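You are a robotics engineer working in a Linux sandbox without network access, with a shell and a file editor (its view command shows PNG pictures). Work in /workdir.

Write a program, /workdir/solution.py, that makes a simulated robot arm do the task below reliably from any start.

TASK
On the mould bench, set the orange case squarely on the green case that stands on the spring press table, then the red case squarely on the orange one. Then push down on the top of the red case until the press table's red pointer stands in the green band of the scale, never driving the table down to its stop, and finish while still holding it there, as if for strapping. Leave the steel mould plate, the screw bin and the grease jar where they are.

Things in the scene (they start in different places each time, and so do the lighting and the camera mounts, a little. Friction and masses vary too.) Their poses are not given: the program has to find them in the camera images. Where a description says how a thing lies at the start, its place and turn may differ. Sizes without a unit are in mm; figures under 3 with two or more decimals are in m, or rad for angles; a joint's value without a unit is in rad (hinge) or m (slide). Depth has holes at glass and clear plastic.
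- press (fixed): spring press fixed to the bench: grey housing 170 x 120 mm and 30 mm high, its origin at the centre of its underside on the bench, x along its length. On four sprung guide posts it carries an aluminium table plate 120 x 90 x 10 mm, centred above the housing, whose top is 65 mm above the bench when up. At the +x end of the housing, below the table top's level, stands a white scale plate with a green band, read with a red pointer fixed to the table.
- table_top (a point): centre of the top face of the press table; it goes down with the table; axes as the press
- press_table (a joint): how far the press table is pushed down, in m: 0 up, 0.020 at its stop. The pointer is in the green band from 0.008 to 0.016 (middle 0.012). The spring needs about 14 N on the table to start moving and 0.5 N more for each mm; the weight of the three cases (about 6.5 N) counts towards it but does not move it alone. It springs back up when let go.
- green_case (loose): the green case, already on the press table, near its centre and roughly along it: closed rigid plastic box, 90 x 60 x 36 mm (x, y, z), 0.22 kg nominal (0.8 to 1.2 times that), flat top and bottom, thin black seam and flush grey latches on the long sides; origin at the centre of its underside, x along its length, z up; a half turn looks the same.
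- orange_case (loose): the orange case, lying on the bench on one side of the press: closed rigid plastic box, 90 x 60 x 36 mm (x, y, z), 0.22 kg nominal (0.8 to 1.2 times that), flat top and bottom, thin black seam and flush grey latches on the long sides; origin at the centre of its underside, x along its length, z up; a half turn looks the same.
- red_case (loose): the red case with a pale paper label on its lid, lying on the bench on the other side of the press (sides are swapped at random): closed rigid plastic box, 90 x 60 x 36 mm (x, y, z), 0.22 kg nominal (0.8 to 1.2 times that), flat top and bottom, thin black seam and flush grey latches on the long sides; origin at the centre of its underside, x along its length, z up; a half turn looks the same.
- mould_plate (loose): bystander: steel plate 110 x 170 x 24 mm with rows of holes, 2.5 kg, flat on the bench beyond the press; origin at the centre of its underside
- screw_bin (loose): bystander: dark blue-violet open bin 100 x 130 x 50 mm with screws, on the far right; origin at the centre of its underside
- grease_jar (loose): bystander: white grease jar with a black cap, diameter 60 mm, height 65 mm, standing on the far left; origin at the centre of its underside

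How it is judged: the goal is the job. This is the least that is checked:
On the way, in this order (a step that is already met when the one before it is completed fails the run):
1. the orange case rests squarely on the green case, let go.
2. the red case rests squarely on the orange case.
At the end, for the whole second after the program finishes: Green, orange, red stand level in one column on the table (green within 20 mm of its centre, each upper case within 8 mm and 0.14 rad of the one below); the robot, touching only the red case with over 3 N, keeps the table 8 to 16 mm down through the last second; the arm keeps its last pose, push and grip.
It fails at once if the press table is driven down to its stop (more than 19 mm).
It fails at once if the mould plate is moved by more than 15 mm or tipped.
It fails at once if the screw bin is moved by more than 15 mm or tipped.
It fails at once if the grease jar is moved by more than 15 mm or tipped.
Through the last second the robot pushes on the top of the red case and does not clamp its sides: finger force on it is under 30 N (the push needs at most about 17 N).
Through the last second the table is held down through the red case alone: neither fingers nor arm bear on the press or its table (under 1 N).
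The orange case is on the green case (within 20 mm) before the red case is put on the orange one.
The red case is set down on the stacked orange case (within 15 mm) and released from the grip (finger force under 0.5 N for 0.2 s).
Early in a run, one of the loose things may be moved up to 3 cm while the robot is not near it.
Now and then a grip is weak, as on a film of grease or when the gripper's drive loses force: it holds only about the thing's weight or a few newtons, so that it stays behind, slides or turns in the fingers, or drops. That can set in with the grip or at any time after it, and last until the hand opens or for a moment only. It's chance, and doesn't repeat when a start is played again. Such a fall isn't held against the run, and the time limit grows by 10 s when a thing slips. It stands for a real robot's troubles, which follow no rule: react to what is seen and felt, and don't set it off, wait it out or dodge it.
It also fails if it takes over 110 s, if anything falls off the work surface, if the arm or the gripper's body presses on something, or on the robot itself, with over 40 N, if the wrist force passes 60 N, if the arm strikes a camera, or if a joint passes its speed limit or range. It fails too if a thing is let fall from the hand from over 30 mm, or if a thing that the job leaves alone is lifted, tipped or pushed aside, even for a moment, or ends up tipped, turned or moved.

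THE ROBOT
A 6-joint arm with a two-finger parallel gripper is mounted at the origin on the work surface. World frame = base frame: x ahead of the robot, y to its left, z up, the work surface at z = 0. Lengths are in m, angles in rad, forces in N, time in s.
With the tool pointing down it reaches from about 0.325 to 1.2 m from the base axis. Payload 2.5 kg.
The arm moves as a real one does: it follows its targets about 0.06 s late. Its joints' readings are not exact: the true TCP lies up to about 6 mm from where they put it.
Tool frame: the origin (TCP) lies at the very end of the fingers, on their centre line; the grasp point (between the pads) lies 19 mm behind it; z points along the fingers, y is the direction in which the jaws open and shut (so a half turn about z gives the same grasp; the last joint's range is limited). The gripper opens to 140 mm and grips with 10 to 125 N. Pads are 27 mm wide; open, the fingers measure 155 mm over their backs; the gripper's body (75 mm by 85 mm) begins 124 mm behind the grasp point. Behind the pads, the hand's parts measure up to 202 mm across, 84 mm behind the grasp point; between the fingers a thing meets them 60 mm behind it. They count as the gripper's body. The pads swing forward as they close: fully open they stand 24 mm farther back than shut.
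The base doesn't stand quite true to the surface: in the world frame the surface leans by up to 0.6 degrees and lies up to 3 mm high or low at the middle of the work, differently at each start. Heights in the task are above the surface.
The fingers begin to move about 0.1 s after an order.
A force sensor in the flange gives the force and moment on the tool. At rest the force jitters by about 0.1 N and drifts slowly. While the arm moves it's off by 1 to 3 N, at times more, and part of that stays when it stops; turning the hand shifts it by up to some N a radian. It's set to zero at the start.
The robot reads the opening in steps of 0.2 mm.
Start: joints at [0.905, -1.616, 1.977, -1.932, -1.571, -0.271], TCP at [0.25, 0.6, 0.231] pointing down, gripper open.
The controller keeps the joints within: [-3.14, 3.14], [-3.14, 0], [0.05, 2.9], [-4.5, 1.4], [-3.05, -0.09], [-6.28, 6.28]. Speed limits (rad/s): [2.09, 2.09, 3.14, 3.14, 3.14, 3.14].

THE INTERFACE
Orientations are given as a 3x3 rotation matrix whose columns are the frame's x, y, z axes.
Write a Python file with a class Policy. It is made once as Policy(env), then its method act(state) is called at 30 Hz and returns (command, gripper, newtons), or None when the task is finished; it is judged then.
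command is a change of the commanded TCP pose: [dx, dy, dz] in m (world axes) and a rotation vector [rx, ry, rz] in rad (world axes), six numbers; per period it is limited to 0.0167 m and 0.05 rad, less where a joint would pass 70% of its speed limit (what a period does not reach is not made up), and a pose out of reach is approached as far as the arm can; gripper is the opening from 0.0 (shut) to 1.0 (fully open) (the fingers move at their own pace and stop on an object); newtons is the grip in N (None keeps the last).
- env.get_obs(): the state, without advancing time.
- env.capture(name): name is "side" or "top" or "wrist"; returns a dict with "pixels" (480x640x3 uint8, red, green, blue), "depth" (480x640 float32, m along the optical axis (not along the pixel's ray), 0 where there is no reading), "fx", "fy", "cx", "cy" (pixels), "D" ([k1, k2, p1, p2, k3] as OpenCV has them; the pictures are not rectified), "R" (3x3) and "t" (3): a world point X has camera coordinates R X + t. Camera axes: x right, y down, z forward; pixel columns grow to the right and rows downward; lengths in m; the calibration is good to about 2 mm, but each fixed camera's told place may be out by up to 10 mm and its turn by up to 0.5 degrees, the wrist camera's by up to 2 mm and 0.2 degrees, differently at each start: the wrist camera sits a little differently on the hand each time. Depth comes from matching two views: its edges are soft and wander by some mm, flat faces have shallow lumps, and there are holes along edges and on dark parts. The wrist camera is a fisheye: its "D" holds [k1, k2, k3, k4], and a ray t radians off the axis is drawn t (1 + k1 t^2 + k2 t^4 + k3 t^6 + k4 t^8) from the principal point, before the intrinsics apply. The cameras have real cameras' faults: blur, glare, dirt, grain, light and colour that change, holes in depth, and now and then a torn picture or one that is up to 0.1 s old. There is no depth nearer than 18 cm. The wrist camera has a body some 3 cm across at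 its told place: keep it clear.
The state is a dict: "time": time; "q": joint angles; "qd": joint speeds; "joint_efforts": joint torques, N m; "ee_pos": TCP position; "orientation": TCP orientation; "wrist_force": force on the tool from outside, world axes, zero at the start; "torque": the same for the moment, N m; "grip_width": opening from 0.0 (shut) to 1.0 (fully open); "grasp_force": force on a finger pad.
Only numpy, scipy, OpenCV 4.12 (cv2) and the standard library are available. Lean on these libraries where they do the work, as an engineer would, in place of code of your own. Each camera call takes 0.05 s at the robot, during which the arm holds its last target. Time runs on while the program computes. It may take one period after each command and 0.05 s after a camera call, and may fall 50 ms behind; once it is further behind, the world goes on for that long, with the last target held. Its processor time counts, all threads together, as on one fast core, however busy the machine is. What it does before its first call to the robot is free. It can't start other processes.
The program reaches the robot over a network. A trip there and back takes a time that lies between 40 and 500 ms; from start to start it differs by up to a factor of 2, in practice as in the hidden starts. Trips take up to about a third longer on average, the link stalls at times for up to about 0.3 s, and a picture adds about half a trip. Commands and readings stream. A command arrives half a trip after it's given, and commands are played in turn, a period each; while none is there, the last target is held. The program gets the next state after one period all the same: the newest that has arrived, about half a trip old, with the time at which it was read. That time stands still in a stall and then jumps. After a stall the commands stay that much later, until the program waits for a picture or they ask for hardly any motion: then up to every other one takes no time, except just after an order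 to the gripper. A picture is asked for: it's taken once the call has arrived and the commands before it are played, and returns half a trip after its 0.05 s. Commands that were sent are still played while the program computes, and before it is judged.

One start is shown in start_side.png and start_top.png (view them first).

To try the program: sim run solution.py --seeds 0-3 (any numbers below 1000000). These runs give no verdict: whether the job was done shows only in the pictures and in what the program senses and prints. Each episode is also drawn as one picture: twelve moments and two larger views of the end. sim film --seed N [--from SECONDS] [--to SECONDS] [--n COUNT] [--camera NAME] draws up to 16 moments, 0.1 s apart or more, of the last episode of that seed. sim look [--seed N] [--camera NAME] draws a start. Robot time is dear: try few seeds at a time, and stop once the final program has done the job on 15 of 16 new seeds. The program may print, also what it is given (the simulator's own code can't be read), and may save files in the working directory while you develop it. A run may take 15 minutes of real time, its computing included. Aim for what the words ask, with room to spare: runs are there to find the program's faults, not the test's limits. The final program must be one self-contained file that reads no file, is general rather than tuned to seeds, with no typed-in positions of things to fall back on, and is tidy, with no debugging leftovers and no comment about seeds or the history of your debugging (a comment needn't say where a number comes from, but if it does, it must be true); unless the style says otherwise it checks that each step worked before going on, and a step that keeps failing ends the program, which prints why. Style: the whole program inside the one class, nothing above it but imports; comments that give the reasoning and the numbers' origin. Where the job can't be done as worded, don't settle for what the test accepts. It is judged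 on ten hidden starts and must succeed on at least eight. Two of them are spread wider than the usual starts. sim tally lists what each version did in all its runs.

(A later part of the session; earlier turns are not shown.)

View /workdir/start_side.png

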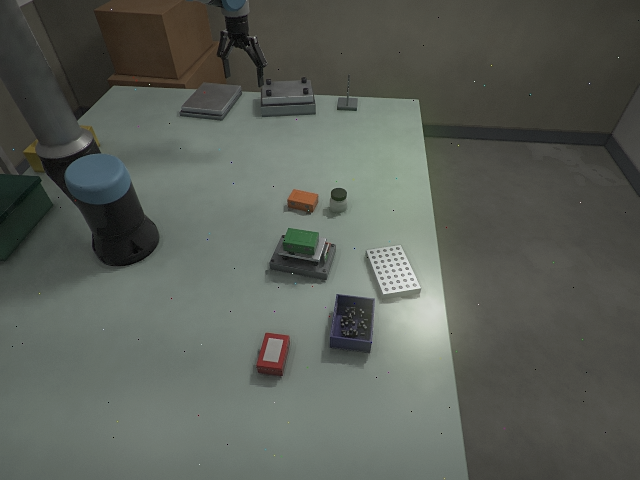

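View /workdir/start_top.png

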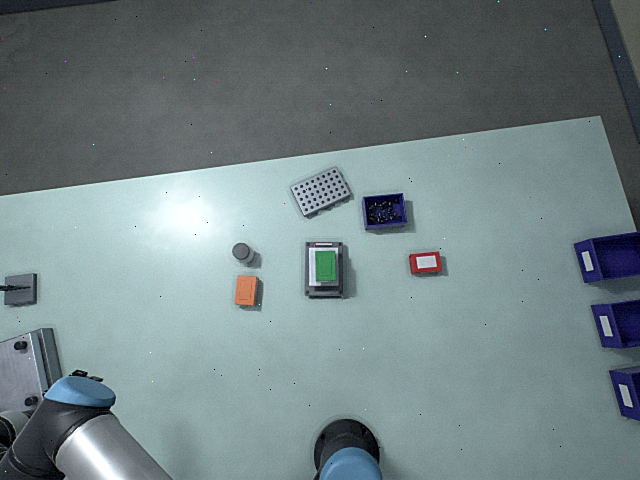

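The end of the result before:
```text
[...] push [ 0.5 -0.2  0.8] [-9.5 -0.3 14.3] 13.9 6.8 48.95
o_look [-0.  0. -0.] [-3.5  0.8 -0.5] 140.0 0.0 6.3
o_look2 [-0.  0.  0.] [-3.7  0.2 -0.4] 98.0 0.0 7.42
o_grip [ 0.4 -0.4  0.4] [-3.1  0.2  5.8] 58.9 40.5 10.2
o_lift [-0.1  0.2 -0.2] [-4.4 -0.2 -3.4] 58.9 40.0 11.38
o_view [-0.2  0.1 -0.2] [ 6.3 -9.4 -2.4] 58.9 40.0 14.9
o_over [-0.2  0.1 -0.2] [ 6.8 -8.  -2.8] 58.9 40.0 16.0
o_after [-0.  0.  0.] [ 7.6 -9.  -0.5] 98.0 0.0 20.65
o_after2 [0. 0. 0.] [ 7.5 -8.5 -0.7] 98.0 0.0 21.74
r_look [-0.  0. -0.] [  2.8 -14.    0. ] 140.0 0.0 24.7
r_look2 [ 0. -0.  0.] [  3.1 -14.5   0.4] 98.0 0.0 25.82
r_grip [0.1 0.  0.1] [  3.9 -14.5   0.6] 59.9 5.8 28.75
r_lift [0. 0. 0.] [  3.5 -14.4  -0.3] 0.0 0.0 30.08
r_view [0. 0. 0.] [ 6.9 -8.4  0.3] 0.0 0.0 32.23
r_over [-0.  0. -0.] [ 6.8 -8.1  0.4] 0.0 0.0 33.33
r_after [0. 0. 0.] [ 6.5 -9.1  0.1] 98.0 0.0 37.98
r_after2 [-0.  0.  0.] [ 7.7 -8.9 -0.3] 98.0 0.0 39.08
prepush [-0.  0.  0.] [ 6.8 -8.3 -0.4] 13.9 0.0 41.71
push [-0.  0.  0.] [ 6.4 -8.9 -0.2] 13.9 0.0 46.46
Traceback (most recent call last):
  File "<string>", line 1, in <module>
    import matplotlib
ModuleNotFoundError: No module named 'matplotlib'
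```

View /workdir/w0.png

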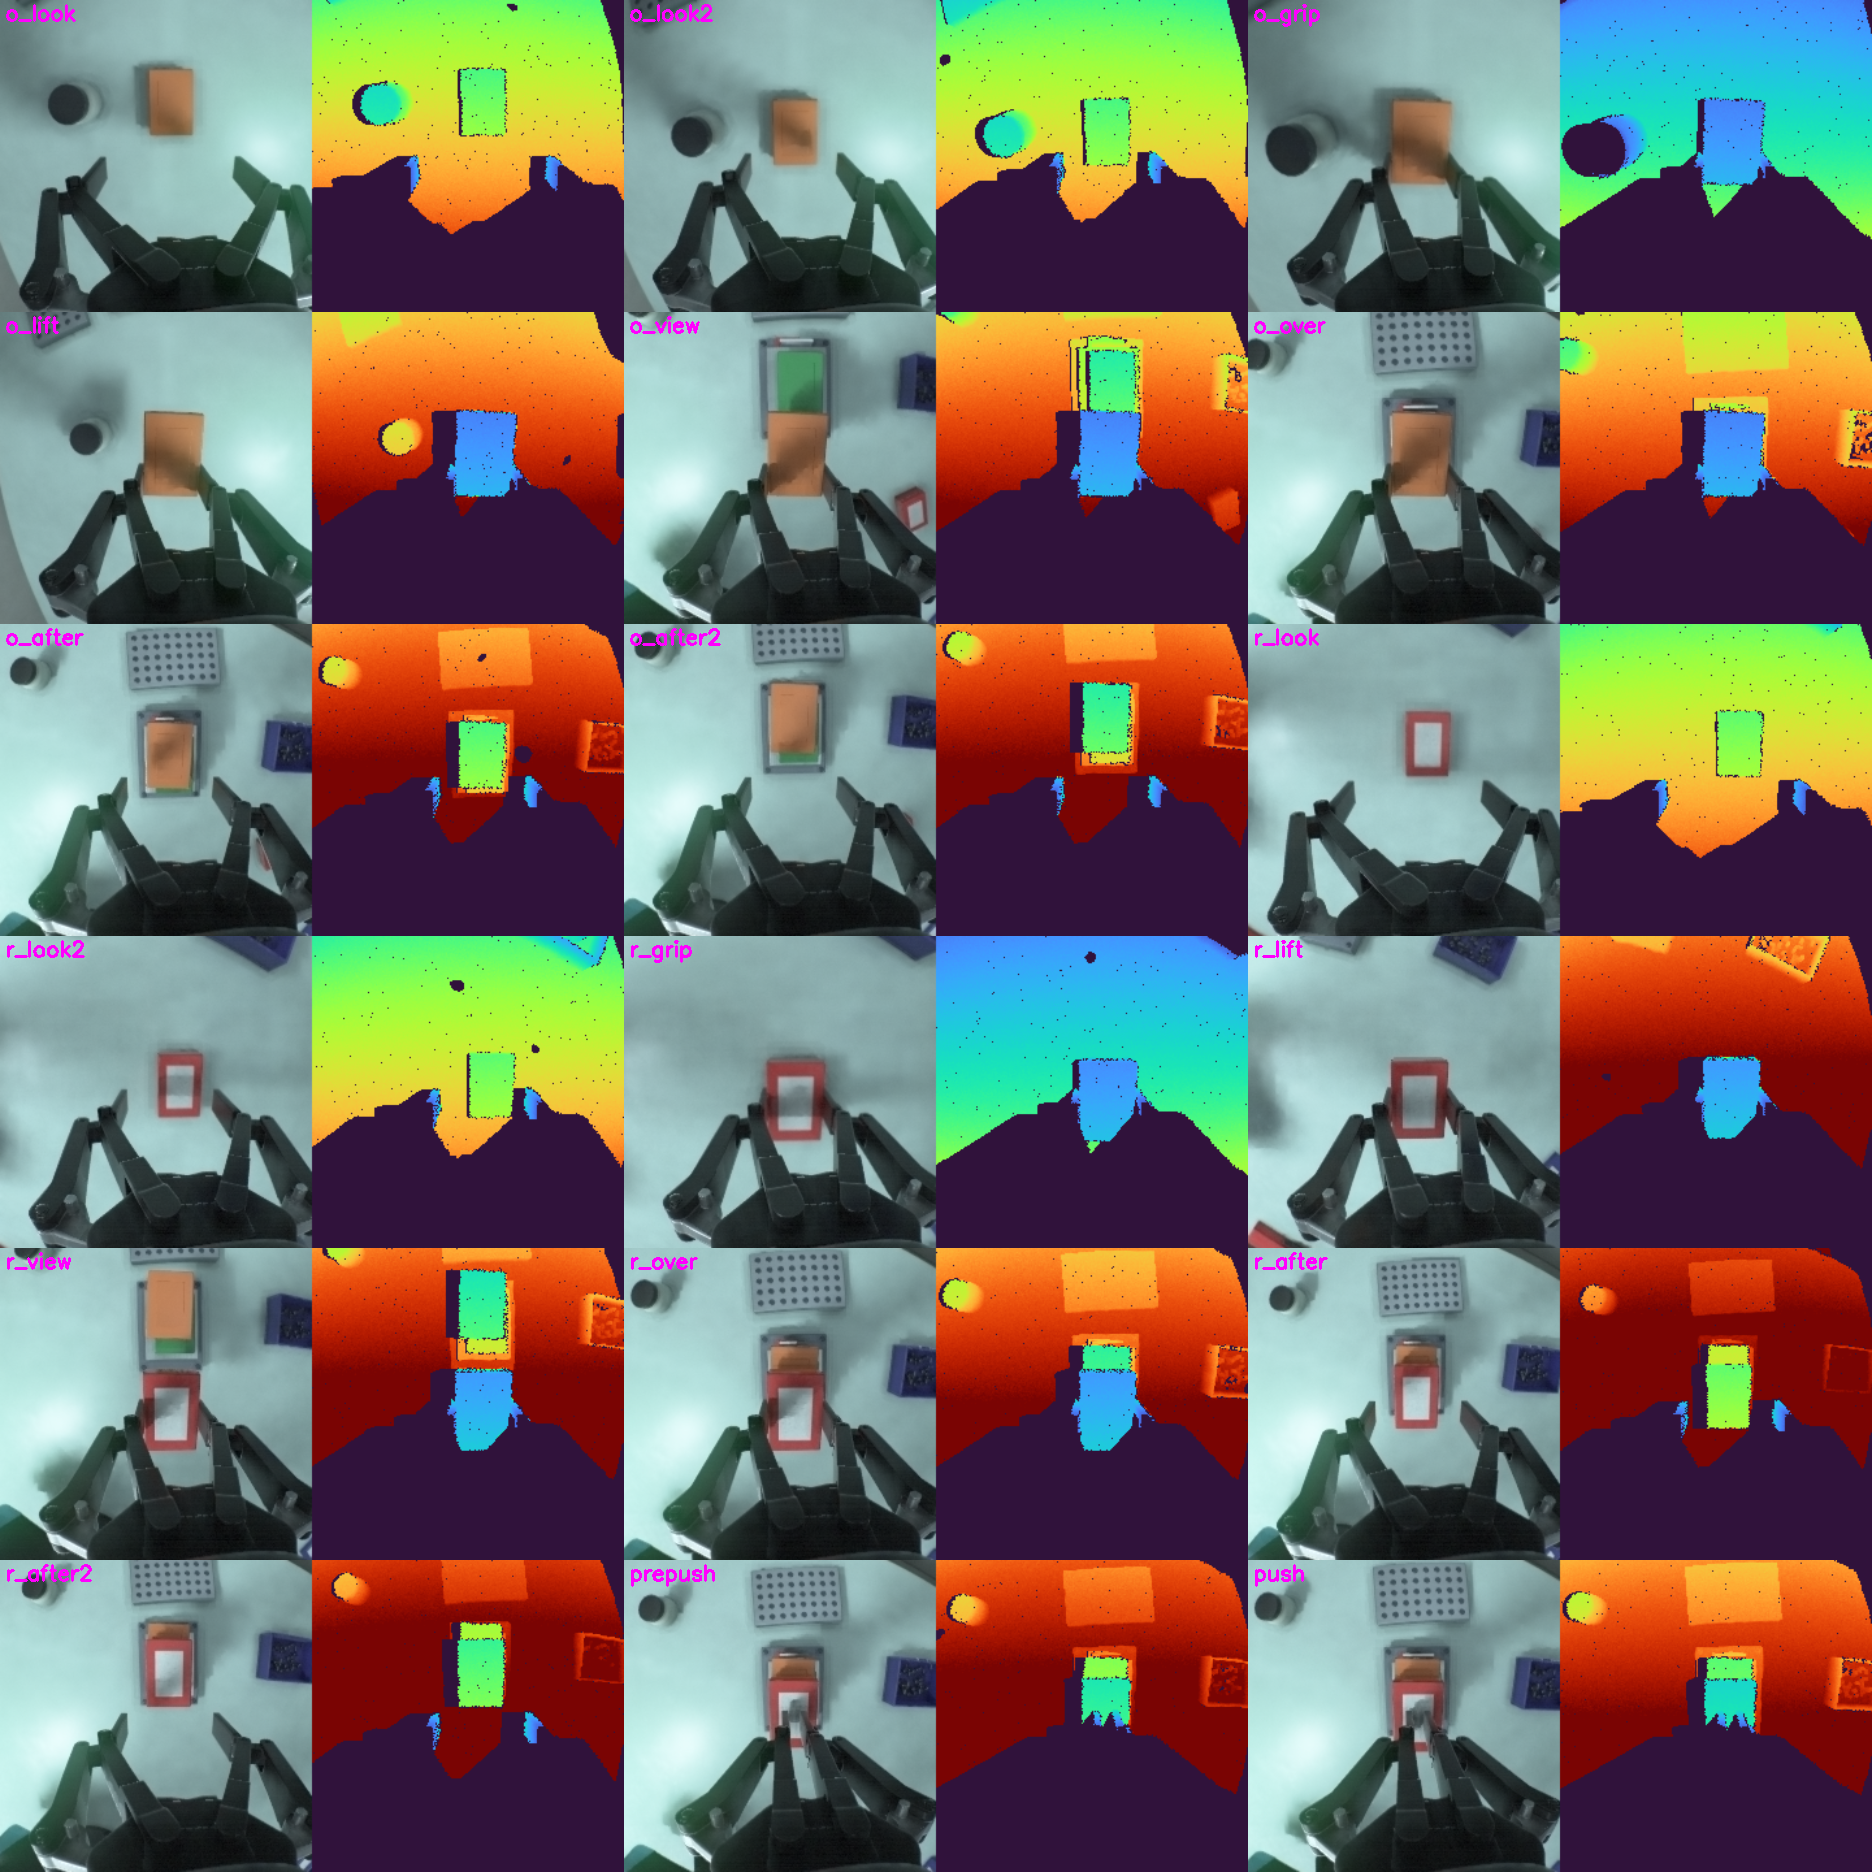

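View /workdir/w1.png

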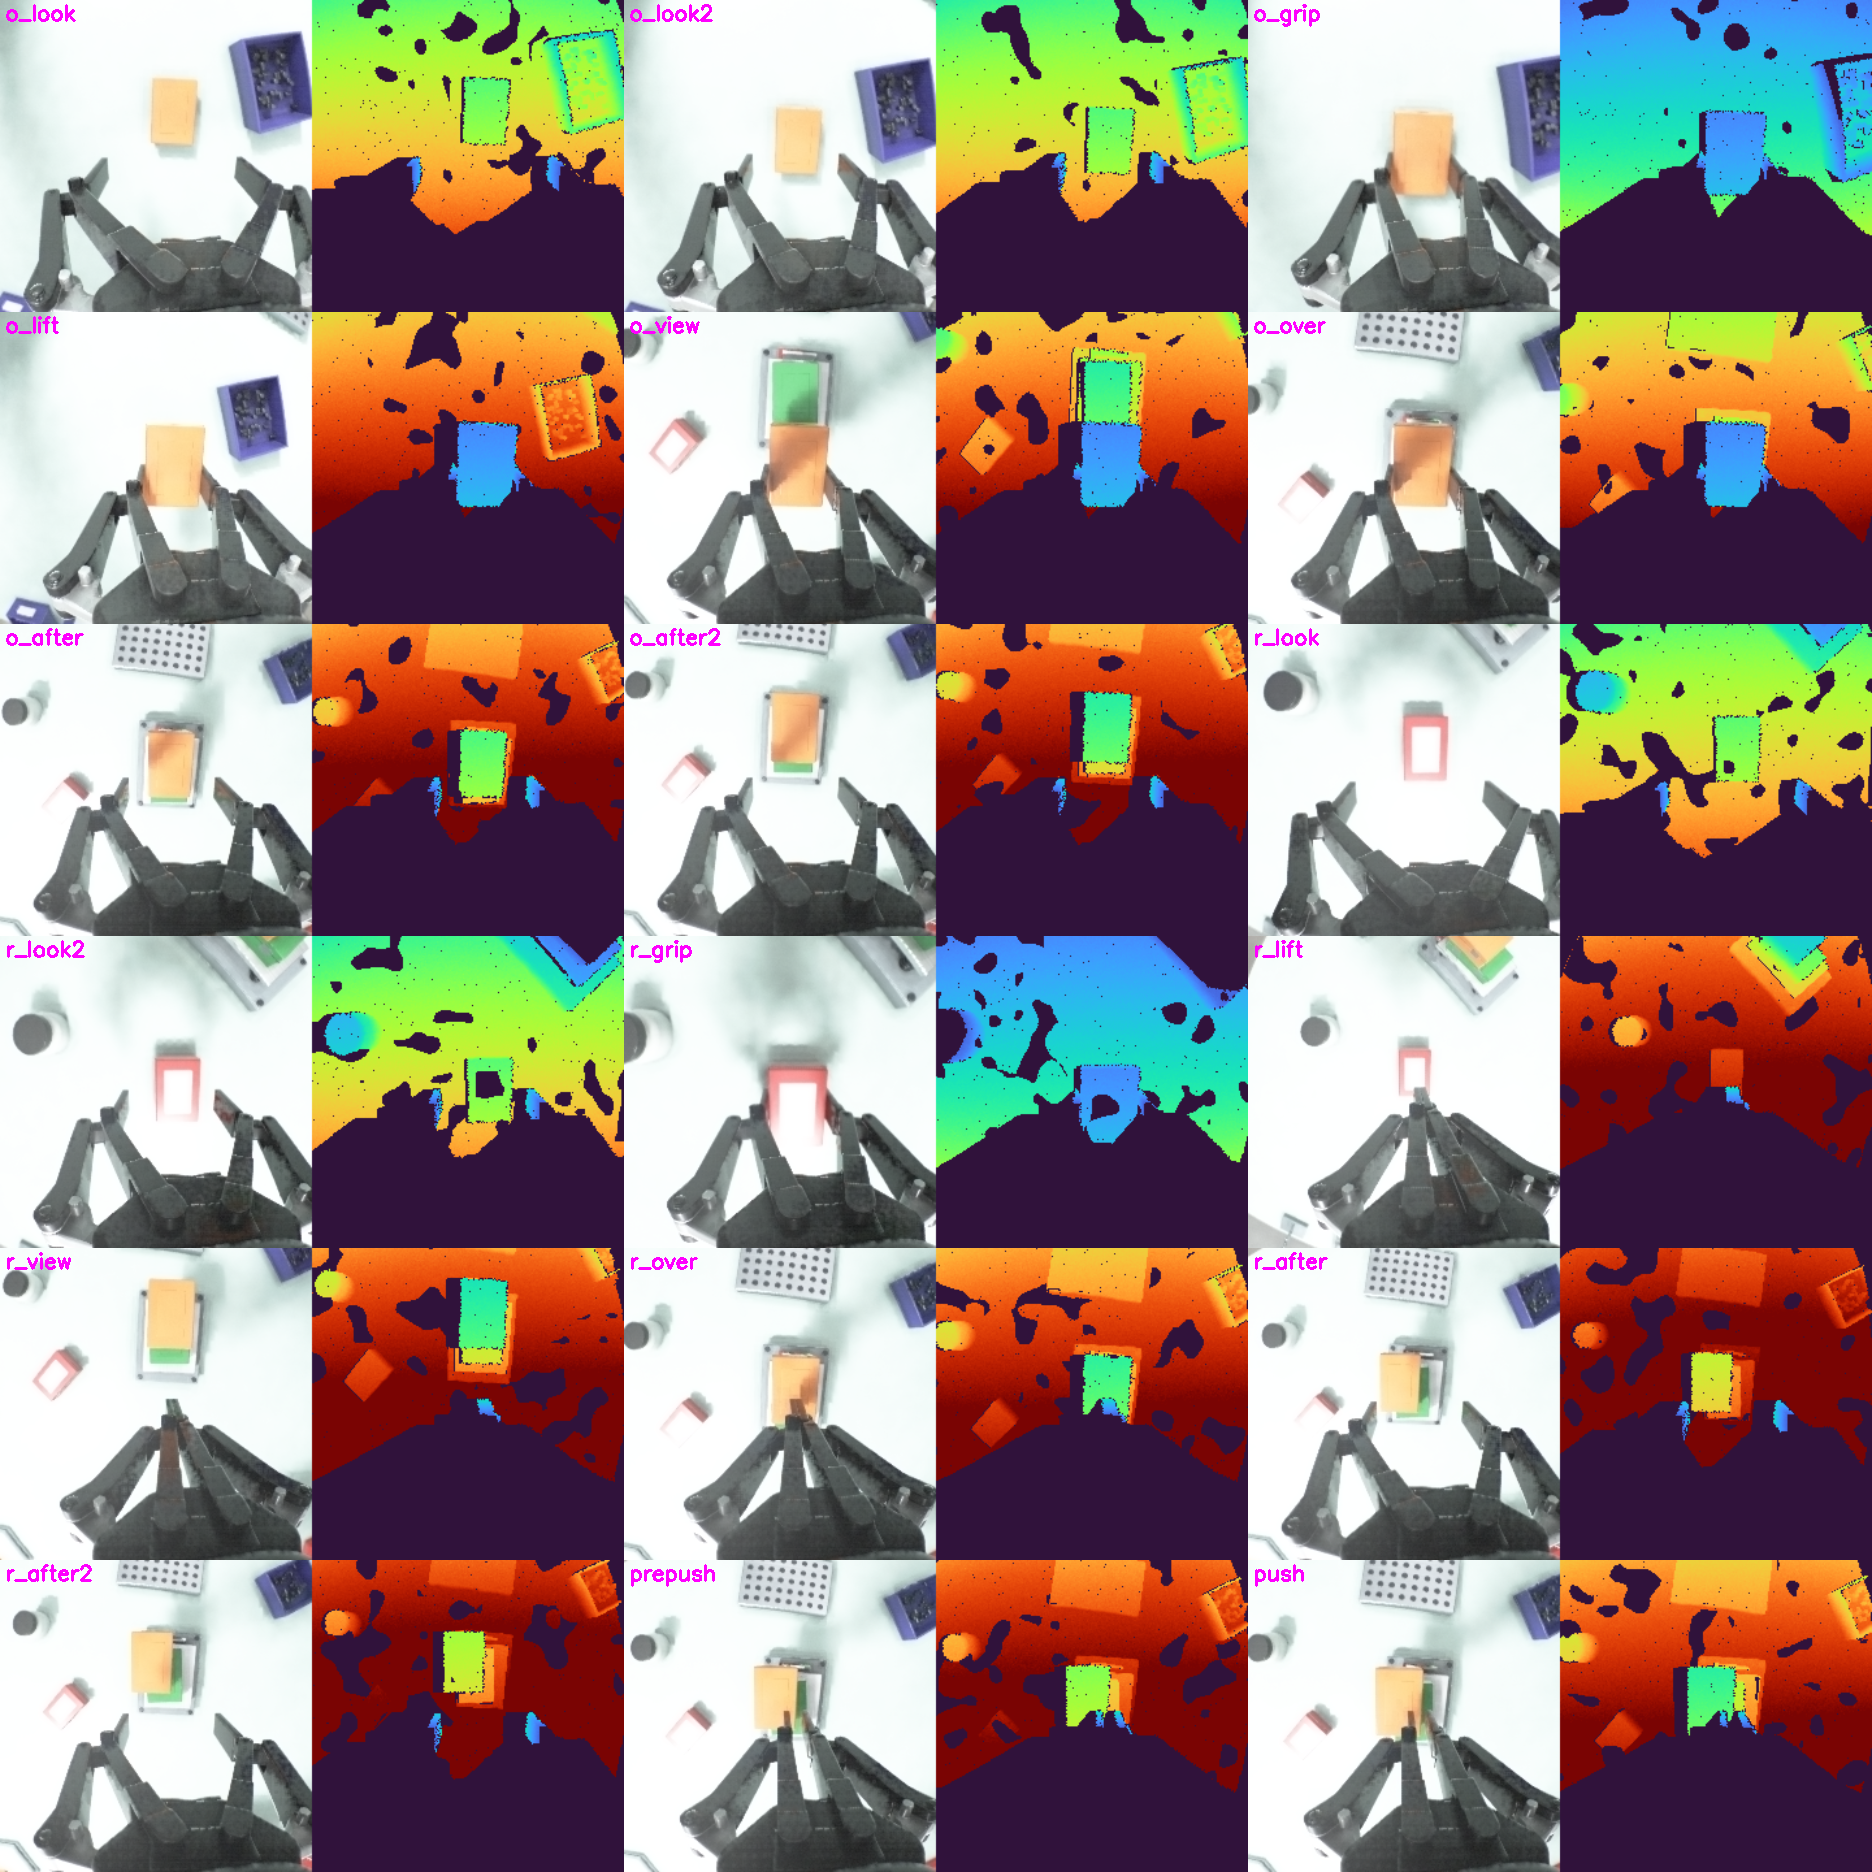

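```bash
cd /workdir; cat > an.py <<'E'
import cv2,numpy as np,pickle,glob
np.set_printoptions(precision=1,suppress=True,linewidth=170)
def rays(c,n):
    v,u=np.mgrid[:480,:640]; x=(u-c['cx'])/c['fx']; y=(v-c['cy'])/c['fy']
    if n=='wrist':
        r=np.hypot(x,y)+1e-9; t=np.linspace(0,1.5,500); k=c['D']; th=np.interp(r,t*(1+k[0]*t**2+k[1]*t**4),t); s=np.tan(th)/r; x=x*s;y=y*s
    return np.dstack([x,y,np.ones_like(x)])
T=[]
for i,f in enumerate(sorted(glob.glob('data/p_*'))):
    log,pics=pickle.load(open(f,'rb'))
    for tag,n,c,st,p,R in pics:
        P=(rays(c,n)*c['depth'][...,None]-c['t'])@c['R']; ok=c['depth']>0
        m=ok&(abs(P[...,2])<.015)&(np.hypot(P[...,0]-p[0],P[...,1]-p[1])<.2 if n=='wrist' else (abs(P[...,0]-.55)<.25)&(abs(P[...,1])<.45))
        Q=P[m]; A=np.c_[Q[:,0]-.55,Q[:,1],np.ones(len(Q))]; w=np.linalg.lstsq(A,Q[:,2],rcond=None)[0]
        s=f"{tag:9s}{n:6s} plane {w*1e3} sd {np.std(A@w-Q[:,2])*1e3:.1f} local {np.median(Q[:,2])*1e3:.1f}"
        if n=='wrist':
          for z0 in (.036,.101,.137,.173,p[2]+.028):
            m=(ok&(abs(P[...,2]-z0)<.008)&(np.hypot(P[...,0]-p[0],P[...,1]-p[1])<.16)).astype('u1')
            m=cv2.morphologyEx(cv2.morphologyEx(m,cv2.MORPH_CLOSE,np.ones((2,2)),anchor=(0,0))*0+m,cv2.MORPH_OPEN,np.ones((3,3)))
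            k,l,ss,_=cv2.connectedComponentsWithStats(m)
            if k<2: continue
            j=1+np.argmax(ss[1:,4])
            if ss[j,4]<1000: continue
            Q=P[l==j]; (x,y),(a,b),an=cv2.minAreaRect(Q[:,:2].astype('f4'))
            s+=f" | z{np.median(Q[:,2])*1e3:.1f} sd{Q[:,2].std()*1e3:.1f} xy {x*1e3:.1f} {y*1e3:.1f} {a*1e3:.0f}x{b*1e3:.0f} {an:.1f}"
        print(s)
        if tag in('o_look','r_look','r_view','o_view','r_after2') and n=='wrist':
            sl=np.s_[135:295,285:375]
            dd=cv2.applyColorMap(np.clip((P[...,2][sl])/.22*255,0,255).astype('u1'),cv2.COLORMAP_TURBO)*ok[sl][...,None]
            T.append(cv2.resize(np.hstack([c['pixels'][sl][...,::-1],dd]),None,fx=3,fy=3,interpolation=0))
cv2.imwrite('m.png',np.vstack([np.hstack(T[j:j+3]) for j in (0,3,6)]))
log,pics=pickle.load(open(sorted(glob.glob('data/p_*'))[0],'rb'))
for st,p,g in log:
    t=st['time']
    if (7.4<t<11.4 or 16.4<t<20 or 44<t<48) and round(t*30)%2==0: print(f"{t:.2f} cmd {p[2]*1e3:.1f} z {st['ee_pos'][2]*1e3:.1f}",st['wrist_force'],g,round(st['grip_width']*140,1),round(st['grasp_force'],1))
E
python3 an.py
```

View /workdir/m.png

```text
start    side   plane [-5.6 -2.6 -3.5] sd 4.3 local -3.6
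start    top    plane [-1.   4.  -7.3] sd 5.0 local -7.9
o_look   wrist  plane [-7.2 -0.8  3.2] sd 1.2 local 2.9 | z38.9 sd1.2 xy 559.0 260.2 61x90 4.5
o_look2  wrist  plane [-7.2  0.3  2.9] sd 1.2 local 2.8 | z38.7 sd1.1 xy 559.7 260.3 60x90 5.3
o_grip   wrist  plane [-7.3  0.3  2.7] sd 1.0 local 2.7 | z38.6 sd1.0 xy 563.9 260.3 69x91 0.5 | z38.6 sd1.0 xy 563.9 260.3 69x91 0.5
o_lift   wrist  plane [-7.2 -0.1  3.1] sd 1.4 local 3.1 | z171.0 sd1.0 xy 563.2 260.3 90x69 89.9 | z171.0 sd1.1 xy 563.5 261.7 70x94 0.2
o_view   side   plane [-6.8 -3.3 -3.6] sd 4.3 local -3.6
o_view   wrist  plane [-8.5 -1.7  2.7] sd 1.5 local 2.8 | z102.9 sd1.1 xy 614.2 -42.4 77x60 17.5 | z171.0 sd1.0 xy 531.3 -57.1 89x70 16.9 | z171.0 sd1.0 xy 530.2 -56.8 91x69 15.2
o_over   wrist  plane [-7.1 -1.3  2.9] sd 1.6 local 2.2 | z155.8 sd1.0 xy 626.3 -28.2 91x70 17.4
o_after  wrist  plane [-8.3 -1.8  3.1] sd 1.8 local 2.5 | z139.2 sd1.1 xy 627.5 -29.9 89x61 15.4
o_after2 wrist  plane [-8.7 -1.9  3. ] sd 1.8 local 2.7 | z139.0 sd1.0 xy 627.6 -29.5 89x59 17.4
r_look   wrist  plane [-9.8 -2.   2.1] sd 1.1 local 3.8 | z39.7 sd1.4 xy 453.8 -370.1 90x60 38.9
r_look2  wrist  plane [-9.9 -2.   2.1] sd 1.1 local 3.3 | z39.8 sd1.5 xy 452.9 -371.6 94x62 39.0
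r_grip   wrist  plane [-10.1  -2.1   1.9] sd 0.9 local 3.0 | z39.6 sd1.4 xy 447.0 -357.4 93x70 48.0 | z39.6 sd1.4 xy 447.0 -357.4 93x70 48.0
r_lift   wrist  plane [-9.6 -2.1  2.4] sd 1.6 local 3.6 | z203.5 sd1.1 xy 443.8 -356.4 88x69 39.7
r_view   side   plane [-5.8 -2.8 -3.8] sd 4.1 local -3.7
r_view   wrist  plane [-9.7 -2.3  2.7] sd 1.6 local 2.8 | z138.8 sd1.1 xy 622.1 -31.7 78x60 16.4 | z203.6 sd1.1 xy 507.9 -64.1 88x67 18.2
r_over   wrist  plane [-7.3 -1.5  3. ] sd 1.7 local 2.3 | z188.5 sd1.1 xy 604.9 -35.7 90x70 22.6
r_after  wrist  plane [-8.6 -1.8  3.2] sd 1.9 local 2.5 | z175.4 sd1.1 xy 604.0 -35.9 89x61 17.0
r_after2 wrist  plane [-8.2 -1.2  3. ] sd 1.9 local 2.8 | z175.3 sd1.1 xy 603.2 -35.9 89x60 16.2
prepush  wrist  plane [-8.  -1.9  3.1] sd 1.8 local 2.4 | z175.2 sd1.4 xy 620.2 -31.5 56x60 16.7
push     side   plane [-6.5 -2.4 -3.7] sd 4.1 local -3.6
push     top    plane [-4.6  3.7 -7.6] sd 4.3 local -7.7
push     wrist  plane [-8.1 -1.6  3. ] sd 1.7 local 2.2
start    side   plane [-6.2  9.2  2.3] sd 3.3 local 0.7
start    top    plane [-1.7  6.9  5.3] sd 2.7 local 5.4
o_look   wrist  plane [1.7 5.2 4.8] sd 1.7 local 2.8 | z38.8 sd1.0 xy 493.3 -304.3 90x60 87.6
o_look2  wrist  plane [3.3 3.2 4.4] sd 1.8 local 3.1 | z38.8 sd1.3 xy 493.6 -304.6 91x62 86.7
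o_grip   wrist  plane [2.2 1.3 3.9] sd 1.6 local 3.2 | z38.9 sd1.1 xy 485.6 -304.9 93x66 84.5 | z38.9 sd1.1 xy 485.6 -304.9 93x66 84.5
o_lift   wrist  plane [3.5 2.8 4.2] sd 2.1 local 3.1 | z171.3 sd1.0 xy 487.0 -304.3 90x69 86.5 | z171.3 sd1.1 xy 486.7 -304.6 91x70 87.4
o_view   side   plane [-6.6  9.   2.2] sd 3.2 local 0.4
o_view   wrist  plane [0.2 7.  3.7] sd 1.6 local 4.2 | z105.4 sd1.1 xy 528.4 64.9 61x78 73.4 | z171.3 sd1.1 xy 450.5 90.2 72x90 71.4 | z171.2 sd1.0 xy 449.7 89.9 68x91 71.9
o_over   wrist  plane [0.8 6.4 4.1] sd 1.5 local 4.4 | z156.2 sd1.0 xy 546.1 62.1 69x91 72.1
o_after  wrist  plane [-0.   6.9  4. ] sd 1.7 local 4.4 | z141.7 sd1.5 xy 546.1 61.7 60x92 71.9
o_after2 wrist  plane [0.1 6.7 3.8] sd 1.7 local 4.3 | z141.5 sd1.1 xy 546.7 61.4 60x90 73.3
r_look   wrist  plane [2.  6.3 4.3] sd 1.2 local 6.1 | z42.2 sd1.0 xy 502.8 299.5 60x88 29.7
r_look2  wrist  plane [1.9 5.8 4.5] sd 1.3 local 5.8 | z42.1 sd1.6 xy 501.6 299.7 62x93 28.5
r_grip   wrist  plane [2.1 5.3 4.7] sd 1.1 local 5.9 | z42.3 sd2.0 xy 512.5 299.1 66x84 26.7 | z42.3 sd2.0 xy 512.5 299.1 66x84 26.7
r_lift   wrist  plane [2.7 5.3 4.4] sd 1.7 local 5.6
r_view   side   plane [-5.4  9.2  2.2] sd 3.2 local 0.4
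r_view   wrist  plane [-0.9  7.2  3.5] sd 1.7 local 4.2 | z141.2 sd1.2 xy 546.5 60.2 61x90 71.7
r_over   wrist  plane [0.9 6.4 4. ] sd 1.7 local 4.4 | z141.7 sd1.1 xy 553.9 60.0 60x76 72.7
r_after  wrist  plane [0.3 7.1 4. ] sd 2.0 local 4.2 | z141.7 sd1.4 xy 553.1 87.5 60x93 73.2
r_after2 wrist  plane [-0.4  7.4  3.7] sd 1.9 local 4.2 | z141.6 sd1.3 xy 554.6 85.6 60x90 72.1
prepush  wrist  plane [0.2 7.1 4. ] sd 1.8 local 4.3 | z141.9 sd1.3 xy 556.1 85.2 59x87 71.9
push     side   plane [-5.9  8.9  2.2] sd 3.2 local 0.4
push     top    plane [-1.4  7.2  5.4] sd 2.8 local 5.0
push     wrist  plane [0.  6.9 4. ] sd 1.7 local 4.3 | z141.8 sd1.2 xy 560.5 84.6 59x78 72.6
7.47 cmd 64.1 z 70.0 [-8.5  7.2  0.1] 0.7 98.0 0.0
7.53 cmd 54.5 z 70.0 [-8.7  7.4 -0.2] 0.7 98.0 0.0
7.60 cmd 42.2 z 70.0 [-8.5  7.4  0. ] 0.7 98.0 0.0
7.65 cmd 29.4 z 70.0 [-8.5  7.3 -0.1] 0.7 98.0 0.0
7.73 cmd 18.3 z 69.6 [-8.4  7.5  1.7] 0.7 98.0 0.0
7.75 cmd 13.9 z 69.2 [-8.2  6.8  2.3] 0.7 98.0 0.0
7.87 cmd 8.0 z 58.1 [-8.3  7.7  1.3] 0.7 98.0 0.0
7.92 cmd 8.0 z 48.3 [-8.7  7.   1.5] 0.7 98.0 0.0
8.00 cmd 8.0 z 34.0 [-8.7  8.   0.1] 0.7 98.0 0.0
8.07 cmd 8.0 z 22.0 [-9.2  8.7 -0.4] 0.7 98.0 0.0
8.13 cmd 8.0 z 13.0 [-7.7  8.1 -1.2] 0.7 98.0 0.0
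8.20 cmd 8.0 z 8.4 [-8.4  8.2 -1.6] 0.7 98.0 0.0
8.25 cmd 8.0 z 7.6 [-8.9  8.1 -0.4] 0 98.0 0.0
8.28 cmd 8.0 z 7.6 [-9.1  7.7 -0. ] 0 98.0 0.0
8.32 cmd 8.0 z 7.7 [-8.4  7.6  0.5] 0 98.0 0.0
8.39 cmd 8.0 z 7.9 [-8.6  7.3  0.5] 0 98.0 0.0
8.53 cmd 8.0 z 8.0 [-8.8  7.6  0.2] 0 98.0 0.0
8.59 cmd 8.0 z 8.0 [-8.7  7.5  0.4] 0 98.0 0.0
8.67 cmd 8.0 z 8.0 [-9.   7.7  0.2] 0 84.0 0.0
8.73 cmd 8.0 z 8.0 [-13.8  10.4   0.3] 0 67.4 1.0
8.80 cmd 8.0 z 8.4 [-7.8  9.   4.3] 0 58.9 41.0
8.85 cmd 8.0 z 8.4 [-7.8  8.3  4.8] 0 58.9 40.8
8.88 cmd 8.0 z 8.4 [-8.   8.2  5. ] 0 58.9 40.8
8.99 cmd 8.0 z 8.4 [-8.   8.4  4.8] 0 58.9 40.8
9.07 cmd 8.0 z 8.4 [-8.2  8.1  4.9] 0 58.9 40.8
9.12 cmd 8.0 z 8.4 [-8.3  8.3  4.8] 0 58.9 40.8
9.20 cmd 8.0 z 8.4 [-8.1  8.3  4.8] 0 58.9 40.8
9.25 cmd 8.0 z 8.4 [-7.9  8.3  4.8] 0 58.9 40.8
9.28 cmd 8.0 z 8.4 [-8.   8.4  4.8] 0 58.9 40.8
9.33 cmd 8.0 z 8.4 [-8.   8.2  4.9] 0 58.9 40.8
9.40 cmd 8.0 z 8.4 [-8.   8.2  4.8] 0 58.9 40.8
9.45 cmd 8.0 z 8.4 [-8.1  8.1  5. ] 0 58.9 40.8
9.52 cmd 8.0 z 8.4 [-8.   8.2  5. ] 0 58.9 40.8
9.54 cmd 8.0 z 8.4 [-7.9  8.3  4.8] 0 58.9 40.8
9.59 cmd 8.0 z 8.4 [-8.   8.2  4.9] 0 58.9 40.8
9.66 cmd 8.0 z 8.4 [-8.3  8.1  5.1] 0 58.9 40.8
9.73 cmd 8.0 z 8.4 [-8.   8.2  5. ] 0 58.9 40.8
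9.80 cmd 8.0 z 8.4 [-8.2  8.2  5. ] 0 58.9 40.8
10.39 cmd 25.4 z 8.4 [-8.1  8.1  4.8] 0 58.9 40.8
10.47 cmd 56.3 z 8.4 [-8.   8.1  4.9] 0 58.9 40.8
10.53 cmd 68.4 z 8.4 [-8.3  8.2  5. ] 0 58.9 40.8
10.59 cmd 92.7 z 8.4 [-7.3  8.1  0.2] 0 58.9 40.4
10.66 cmd 114.6 z 10.6 [-8.4  7.1 -5.6] 0 58.9 40.2
10.72 cmd 131.0 z 18.4 [-8.5  7.1 -5.3] 0 58.9 40.2
10.75 cmd 136.5 z 25.7 [-8.6  7.8 -6.3] 0 58.9 40.2
10.93 cmd 141.0 z 80.8 [-8.1  7.  -2.6] 0 58.9 40.2
10.99 cmd 141.0 z 104.4 [-7.5  7.2 -0.6] 0 58.9 40.2
11.06 cmd 141.0 z 123.9 [-9.4  7.9  0.7] 0 58.9 40.2
16.52 cmd 125.9 z 125.8 [-5.2 -0.7 -2.1] 0 58.9 40.3
16.61 cmd 125.7 z 125.8 [-5.3 -0.7 -1.9] 0 58.9 40.3
16.68 cmd 125.3 z 125.8 [-5.4 -0.7 -2.1] 0 58.9 40.3
16.74 cmd 124.8 z 125.8 [-5.1 -0.6 -1.7] 0 58.9 40.3
16.88 cmd 122.9 z 125.7 [-5.3 -0.7 -2. ] 0 58.9 40.3
17.00 cmd 121.5 z 125.3 [-5.4 -0.7 -1.7] 0 58.9 40.3
17.07 cmd 120.4 z 124.9 [-5.2 -0.8 -1.9] 0 58.9 40.3
17.13 cmd 119.2 z 124.3 [-5.3 -0.2 -1.5] 0 58.9 40.3
17.21 cmd 118.0 z 123.5 [-5.1  0.4 -1.9] 0 58.9 40.3
17.27 cmd 116.7 z 122.7 [-4.8 -0.8 -1.7] 0 58.9 40.3
17.34 cmd 115.3 z 121.7 [-4.5 -1.  -3. ] 0 58.9 40.3
17.39 cmd 114.0 z 121.0 [-4.3 -1.  -2.2] 0 58.9 40.3
17.48 cmd 112.7 z 119.6 [-4.4 -0.4 -1.5] 0 58.9 40.3
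17.48 cmd 112.0 z 119.6 [-4.4 -0.4 -1.5] 0 58.9 40.3
17.59 cmd 110.0 z 117.4 [-4.2 -0.2 -1.7] 0 58.9 40.3
17.66 cmd 108.8 z 116.1 [-5.1 -0.6 -2.2] 0 58.9 40.3
17.73 cmd 107.6 z 114.8 [-4.3  0.6 -1.8] 0 58.9 40.3
17.80 cmd 106.5 z 113.2 [-4.9 -0.1 -1. ] 0 58.9 40.3
17.87 cmd 105.5 z 111.9 [-3.9 -0.4 -1.4] 0 58.9 40.3
17.94 cmd 104.6 z 110.4 [-4.8 -0.6 -1.7] 0 58.9 40.3
17.99 cmd 103.8 z 109.5 [-5.1 -0.6 -1.9] 0 58.9 40.3
18.06 cmd 103.2 z 108.7 [-7.3  0.8 10.2] 0 58.9 41.1
18.08 cmd 102.9 z 108.4 [-7.7  0.8 10.2] 0 58.9 41.1
18.12 cmd 102.7 z 107.9 [-7.1  0.1 10.9] 0 58.9 41.1
18.21 cmd 102.3 z 106.5 [-8.   0.2 11.4] 0 58.9 41.1
18.27 cmd 102.1 z 105.6 [-7.6  0.8 11.7] 0 58.9 41.2
18.34 cmd 102.0 z 104.8 [-8.2  0.8 12.6] 0 58.9 41.2
18.35 cmd 102.0 z 104.7 [-8.3  0.8 12.5] 0 58.9 41.2
18.48 cmd 102.0 z 103.6 [-9.1  0.7 12.7] 0 58.9 41.2
18.52 cmd 102.0 z 103.2 [-9.1  1.2 13. ] 0 58.9 41.2
18.61 cmd 102.0 z 102.8 [-8.8  1.1 12.6] 0 58.9 41.2
18.67 cmd 102.0 z 102.6 [-8.5  0.7 12.7] 0 58.9 41.3
18.74 cmd 102.0 z 102.6 [-8.7  1.  12.9] 0 58.9 41.3
18.81 cmd 102.0 z 102.6 [-8.6  0.8 12.8] 0 58.9 41.3
18.88 cmd 102.0 z 102.6 [-8.9  0.8 12.9] 0 58.9 41.3
18.93 cmd 102.0 z 102.6 [-8.8  0.8 13.1] 0 58.9 41.3
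19.01 cmd 102.0 z 102.6 [-8.7  0.6 13.1] 0 58.9 41.3
19.07 cmd 102.0 z 102.6 [-8.6  0.6 12.9] 0.7 58.9 41.3
19.13 cmd 102.0 z 102.6 [-8.6  0.8 13. ] 0.7 58.9 41.3
19.15 cmd 102.0 z 102.6 [-8.7  0.7 12.8] 0.7 58.9 41.3
19.27 cmd 102.0 z 102.6 [-8.9  0.5 13. ] 0.7 58.9 41.3
19.32 cmd 102.0 z 102.6 [-8.7  0.7 12.9] 0.7 58.9 41.3
19.40 cmd 102.0 z 102.6 [-8.6  0.8 12.9] 0.7 58.9 41.3
19.47 cmd 102.0 z 102.5 [-4.4 -1.3  0.5] 0.7 64.7 0.0
19.53 cmd 102.0 z 102.1 [-4.3 -1.3  0.2] 0.7 81.1 0.0
19.60 cmd 102.0 z 102.0 [-4.4 -1.1  0.6] 0.7 96.7 0.0
19.67 cmd 102.0 z 102.0 [-4.6 -1.   0.3] 0.7 98.0 0.0
19.73 cmd 102.0 z 102.0 [-4.7 -1.1  0.4] 0.7 98.0 0.0
19.75 cmd 102.0 z 102.0 [-4.7 -1.1  0.3] 0.7 98.0 0.0
19.88 cmd 102.0 z 102.0 [-4.5 -1.   0.3] 0.7 98.0 0.0
19.93 cmd 102.0 z 102.0 [-4.6 -1.1 -0. ] 0.7 98.0 0.0
44.05 cmd 184.5 z 185.0 [-4.1 -0.8  0. ] 0.1 13.9 0.0
44.08 cmd 184.3 z 185.0 [-3.9 -0.9 -0.1] 0.1 13.9 0.0
44.12 cmd 184.0 z 185.0 [-4.  -0.9 -0. ] 0.1 13.9 0.0
44.15 cmd 183.7 z 185.0 [-3.8 -0.6 -0.2] 0.1 13.9 0.0
44.19 cmd 183.5 z 185.0 [-4.  -0.9  0.2] 0.1 13.9 0.0
44.25 cmd 183.3 z 184.9 [-4.  -0.7 -0.4] 0.1 13.9 0.0
44.28 cmd 183.0 z 184.9 [-3.9 -0.7 -0.6] 0.1 13.9 0.0
44.32 cmd 182.7 z 184.8 [-3.9 -0.9 -0.4] 0.1 13.9 0.0
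44.35 cmd 182.4 z 184.7 [-4.3 -0.6 -0.3] 0.1 13.9 0.0
44.41 cmd 181.7 z 184.5 [-4.6 -0.7 -0.1] 0.1 13.9 0.0
44.45 cmd 181.4 z 184.3 [-4.4 -0.5  0.3] 0.1 13.9 0.0
44.48 cmd 181.0 z 184.1 [-4.2 -0.9  0.3] 0.1 13.9 0.0
44.55 cmd 180.3 z 183.7 [-4.  -1.1 -0.3] 0.1 13.9 0.0
44.65 cmd 179.0 z 183.1 [-4.2 -0.7 -0.3] 0.1 13.9 0.0
44.68 cmd 178.6 z 182.8 [-4.1 -0.9 -0.6] 0.1 13.9 0.0
44.72 cmd 178.1 z 182.5 [-4.7 -0.8 -0.4] 0.1 13.9 0.0
44.75 cmd 177.7 z 182.1 [-4.6 -0.8 -0.5] 0.1 13.9 0.0
44.85 cmd 176.2 z 181.1 [-4.5 -1.6  0.5] 0.1 13.9 0.0
44.87 cmd 175.7 z 180.9 [-4.4 -1.6  0.6] 0.1 13.9 0.0
44.93 cmd 174.8 z 180.1 [-4.2 -1.1  0.8] 0.1 13.9 0.0
45.05 cmd 173.3 z 178.7 [-4.3 -0.8  0.3] 0.1 13.9 0.0
45.08 cmd 172.7 z 178.4 [-5.  -0.6  0.2] 0.1 13.9 0.0
45.13 cmd 171.7 z 177.6 [-4.7 -1.1  0.7] 0.1 13.9 0.0
45.21 cmd 170.8 z 176.6 [-4.8 -0.5  0.7] 0.1 13.9 0.0
45.27 cmd 169.8 z 175.6 [-4.5 -0.6  1.2] 0.1 13.9 0.0
45.32 cmd 169.3 z 175.0 [-3.8 -0.7  0.3] 0.1 13.9 0.0
45.35 cmd 168.8 z 174.5 [-3.8 -0.6  1. ] 0.1 13.9 0.0
45.45 cmd 167.4 z 173.4 [-7.2 -0.   8.8] 0.1 13.9 4.1
45.48 cmd 167.0 z 173.0 [-7.1  0.2  8.9] 0.1 13.9 4.1
45.54 cmd 166.2 z 172.1 [-7.7  0.2  9. ] 0.1 13.9 4.3
45.61 cmd 165.4 z 171.1 [-7.9 -0.3 10.1] 0.1 13.9 4.6
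45.65 cmd 165.0 z 170.5 [-8.6 -0.1  9.7] 0.1 13.9 4.7
45.67 cmd 164.6 z 170.2 [-8.5 -0.4 10.3] 0.1 13.9 4.8
45.74 cmd 163.9 z 169.3 [-8.4 -0.8 10.6] 0.1 13.9 5.0
45.87 cmd 162.7 z 167.6 [-8.9 -0.2 11.7] 0.1 13.9 5.4
45.92 cmd 162.5 z 167.0 [-9.4  0.6 12.2] 0.1 13.9 5.6
45.95 cmd 162.3 z 166.6 [-9.3  0.3 12.4] 0.1 13.9 5.7
46.05 cmd 161.7 z 165.5 [-9.6  0.5 12.4] 0.1 13.9 5.9
46.08 cmd 161.5 z 165.1 [-10.1   0.7  12.2] 0.1 13.9 6.0
46.12 cmd 161.4 z 164.8 [-9.2  0.5 12.4] 0.1 13.9 6.1
46.15 cmd 161.3 z 164.5 [-9.   0.5 12.1] 0.1 13.9 6.0
46.21 cmd 161.1 z 164.0 [-9.4 -0.4 12.9] 0.1 13.9 6.3
46.26 cmd 161.0 z 163.6 [-9.5 -0.1 13.6] 0.1 13.9 6.4
46.32 cmd 161.0 z 163.1 [-9.9  0.6 13.9] 0.1 13.9 6.5
46.35 cmd 161.0 z 162.9 [-9.3 -0.2 14.3] 0.1 13.9 6.5
46.45 cmd 161.0 z 162.4 [-9.4  0.1 14.3] 0.1 13.9 6.6
46.48 cmd 161.0 z 162.3 [-9.5  0.4 14.5] 0.1 13.9 6.7
46.52 cmd 161.0 z 162.1 [-9.3  0.1 14.3] 0.1 13.9 6.7
46.55 cmd 161.0 z 162.0 [-9.1 -0.3 14.2] 0.1 13.9 6.7
46.65 cmd 161.0 z 161.8 [-9.4 -0.4 14.1] 0.1 13.9 6.8
46.68 cmd 161.0 z 161.8 [-9.7 -0.2 14.1] 0.1 13.9 6.8
46.72 cmd 161.0 z 161.8 [-9.6 -0.3 14.2] 0.1 13.9 6.8
46.75 cmd 161.0 z 161.8 [-9.5 -0.2 14.4] 0.1 13.9 6.8
46.81 cmd 161.0 z 161.8 [-9.5 -0.1 14.3] 0.1 13.9 6.8
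46.88 cmd 161.0 z 161.8 [-9.5 -0.5 14. ] 0.1 13.9 6.8
46.92 cmd 161.0 z 161.8 [-9.2 -0.3 14.4] 0.1 13.9 6.8
46.93 cmd 161.0 z 161.8 [-9.5 -0.2 14.5] 0.1 13.9 6.8
47.07 cmd 161.0 z 161.8 [-9.7 -0.4 14.2] 0.1 13.9 6.8
47.15 cmd 161.0 z 161.8 [-9.4 -0.3 14.1] 0.1 13.9 6.8
47.25 cmd 161.0 z 161.8 [-9.5  0.  14.1] 0.1 13.9 6.8
47.28 cmd 161.0 z 161.9 [-9.6 -0.  14.2] 0.1 13.9 6.8
47.32 cmd 161.0 z 161.9 [-9.4 -0.2 14.3] 0.1 13.9 6.8
47.35 cmd 161.0 z 161.8 [-9.6 -0.2 14.3] 0.1 13.9 6.8
47.40 cmd 161.0 z 161.9 [-9.6 -0.2 14.2] 0.1 13.9 6.8
47.41 cmd 161.0 z 161.9 [-9.5 -0.3 14.3] 0.1 13.9 6.8
47.55 cmd 161.0 z 161.8 [-9.6 -0.3 14.2] 0.1 13.9 6.8
```

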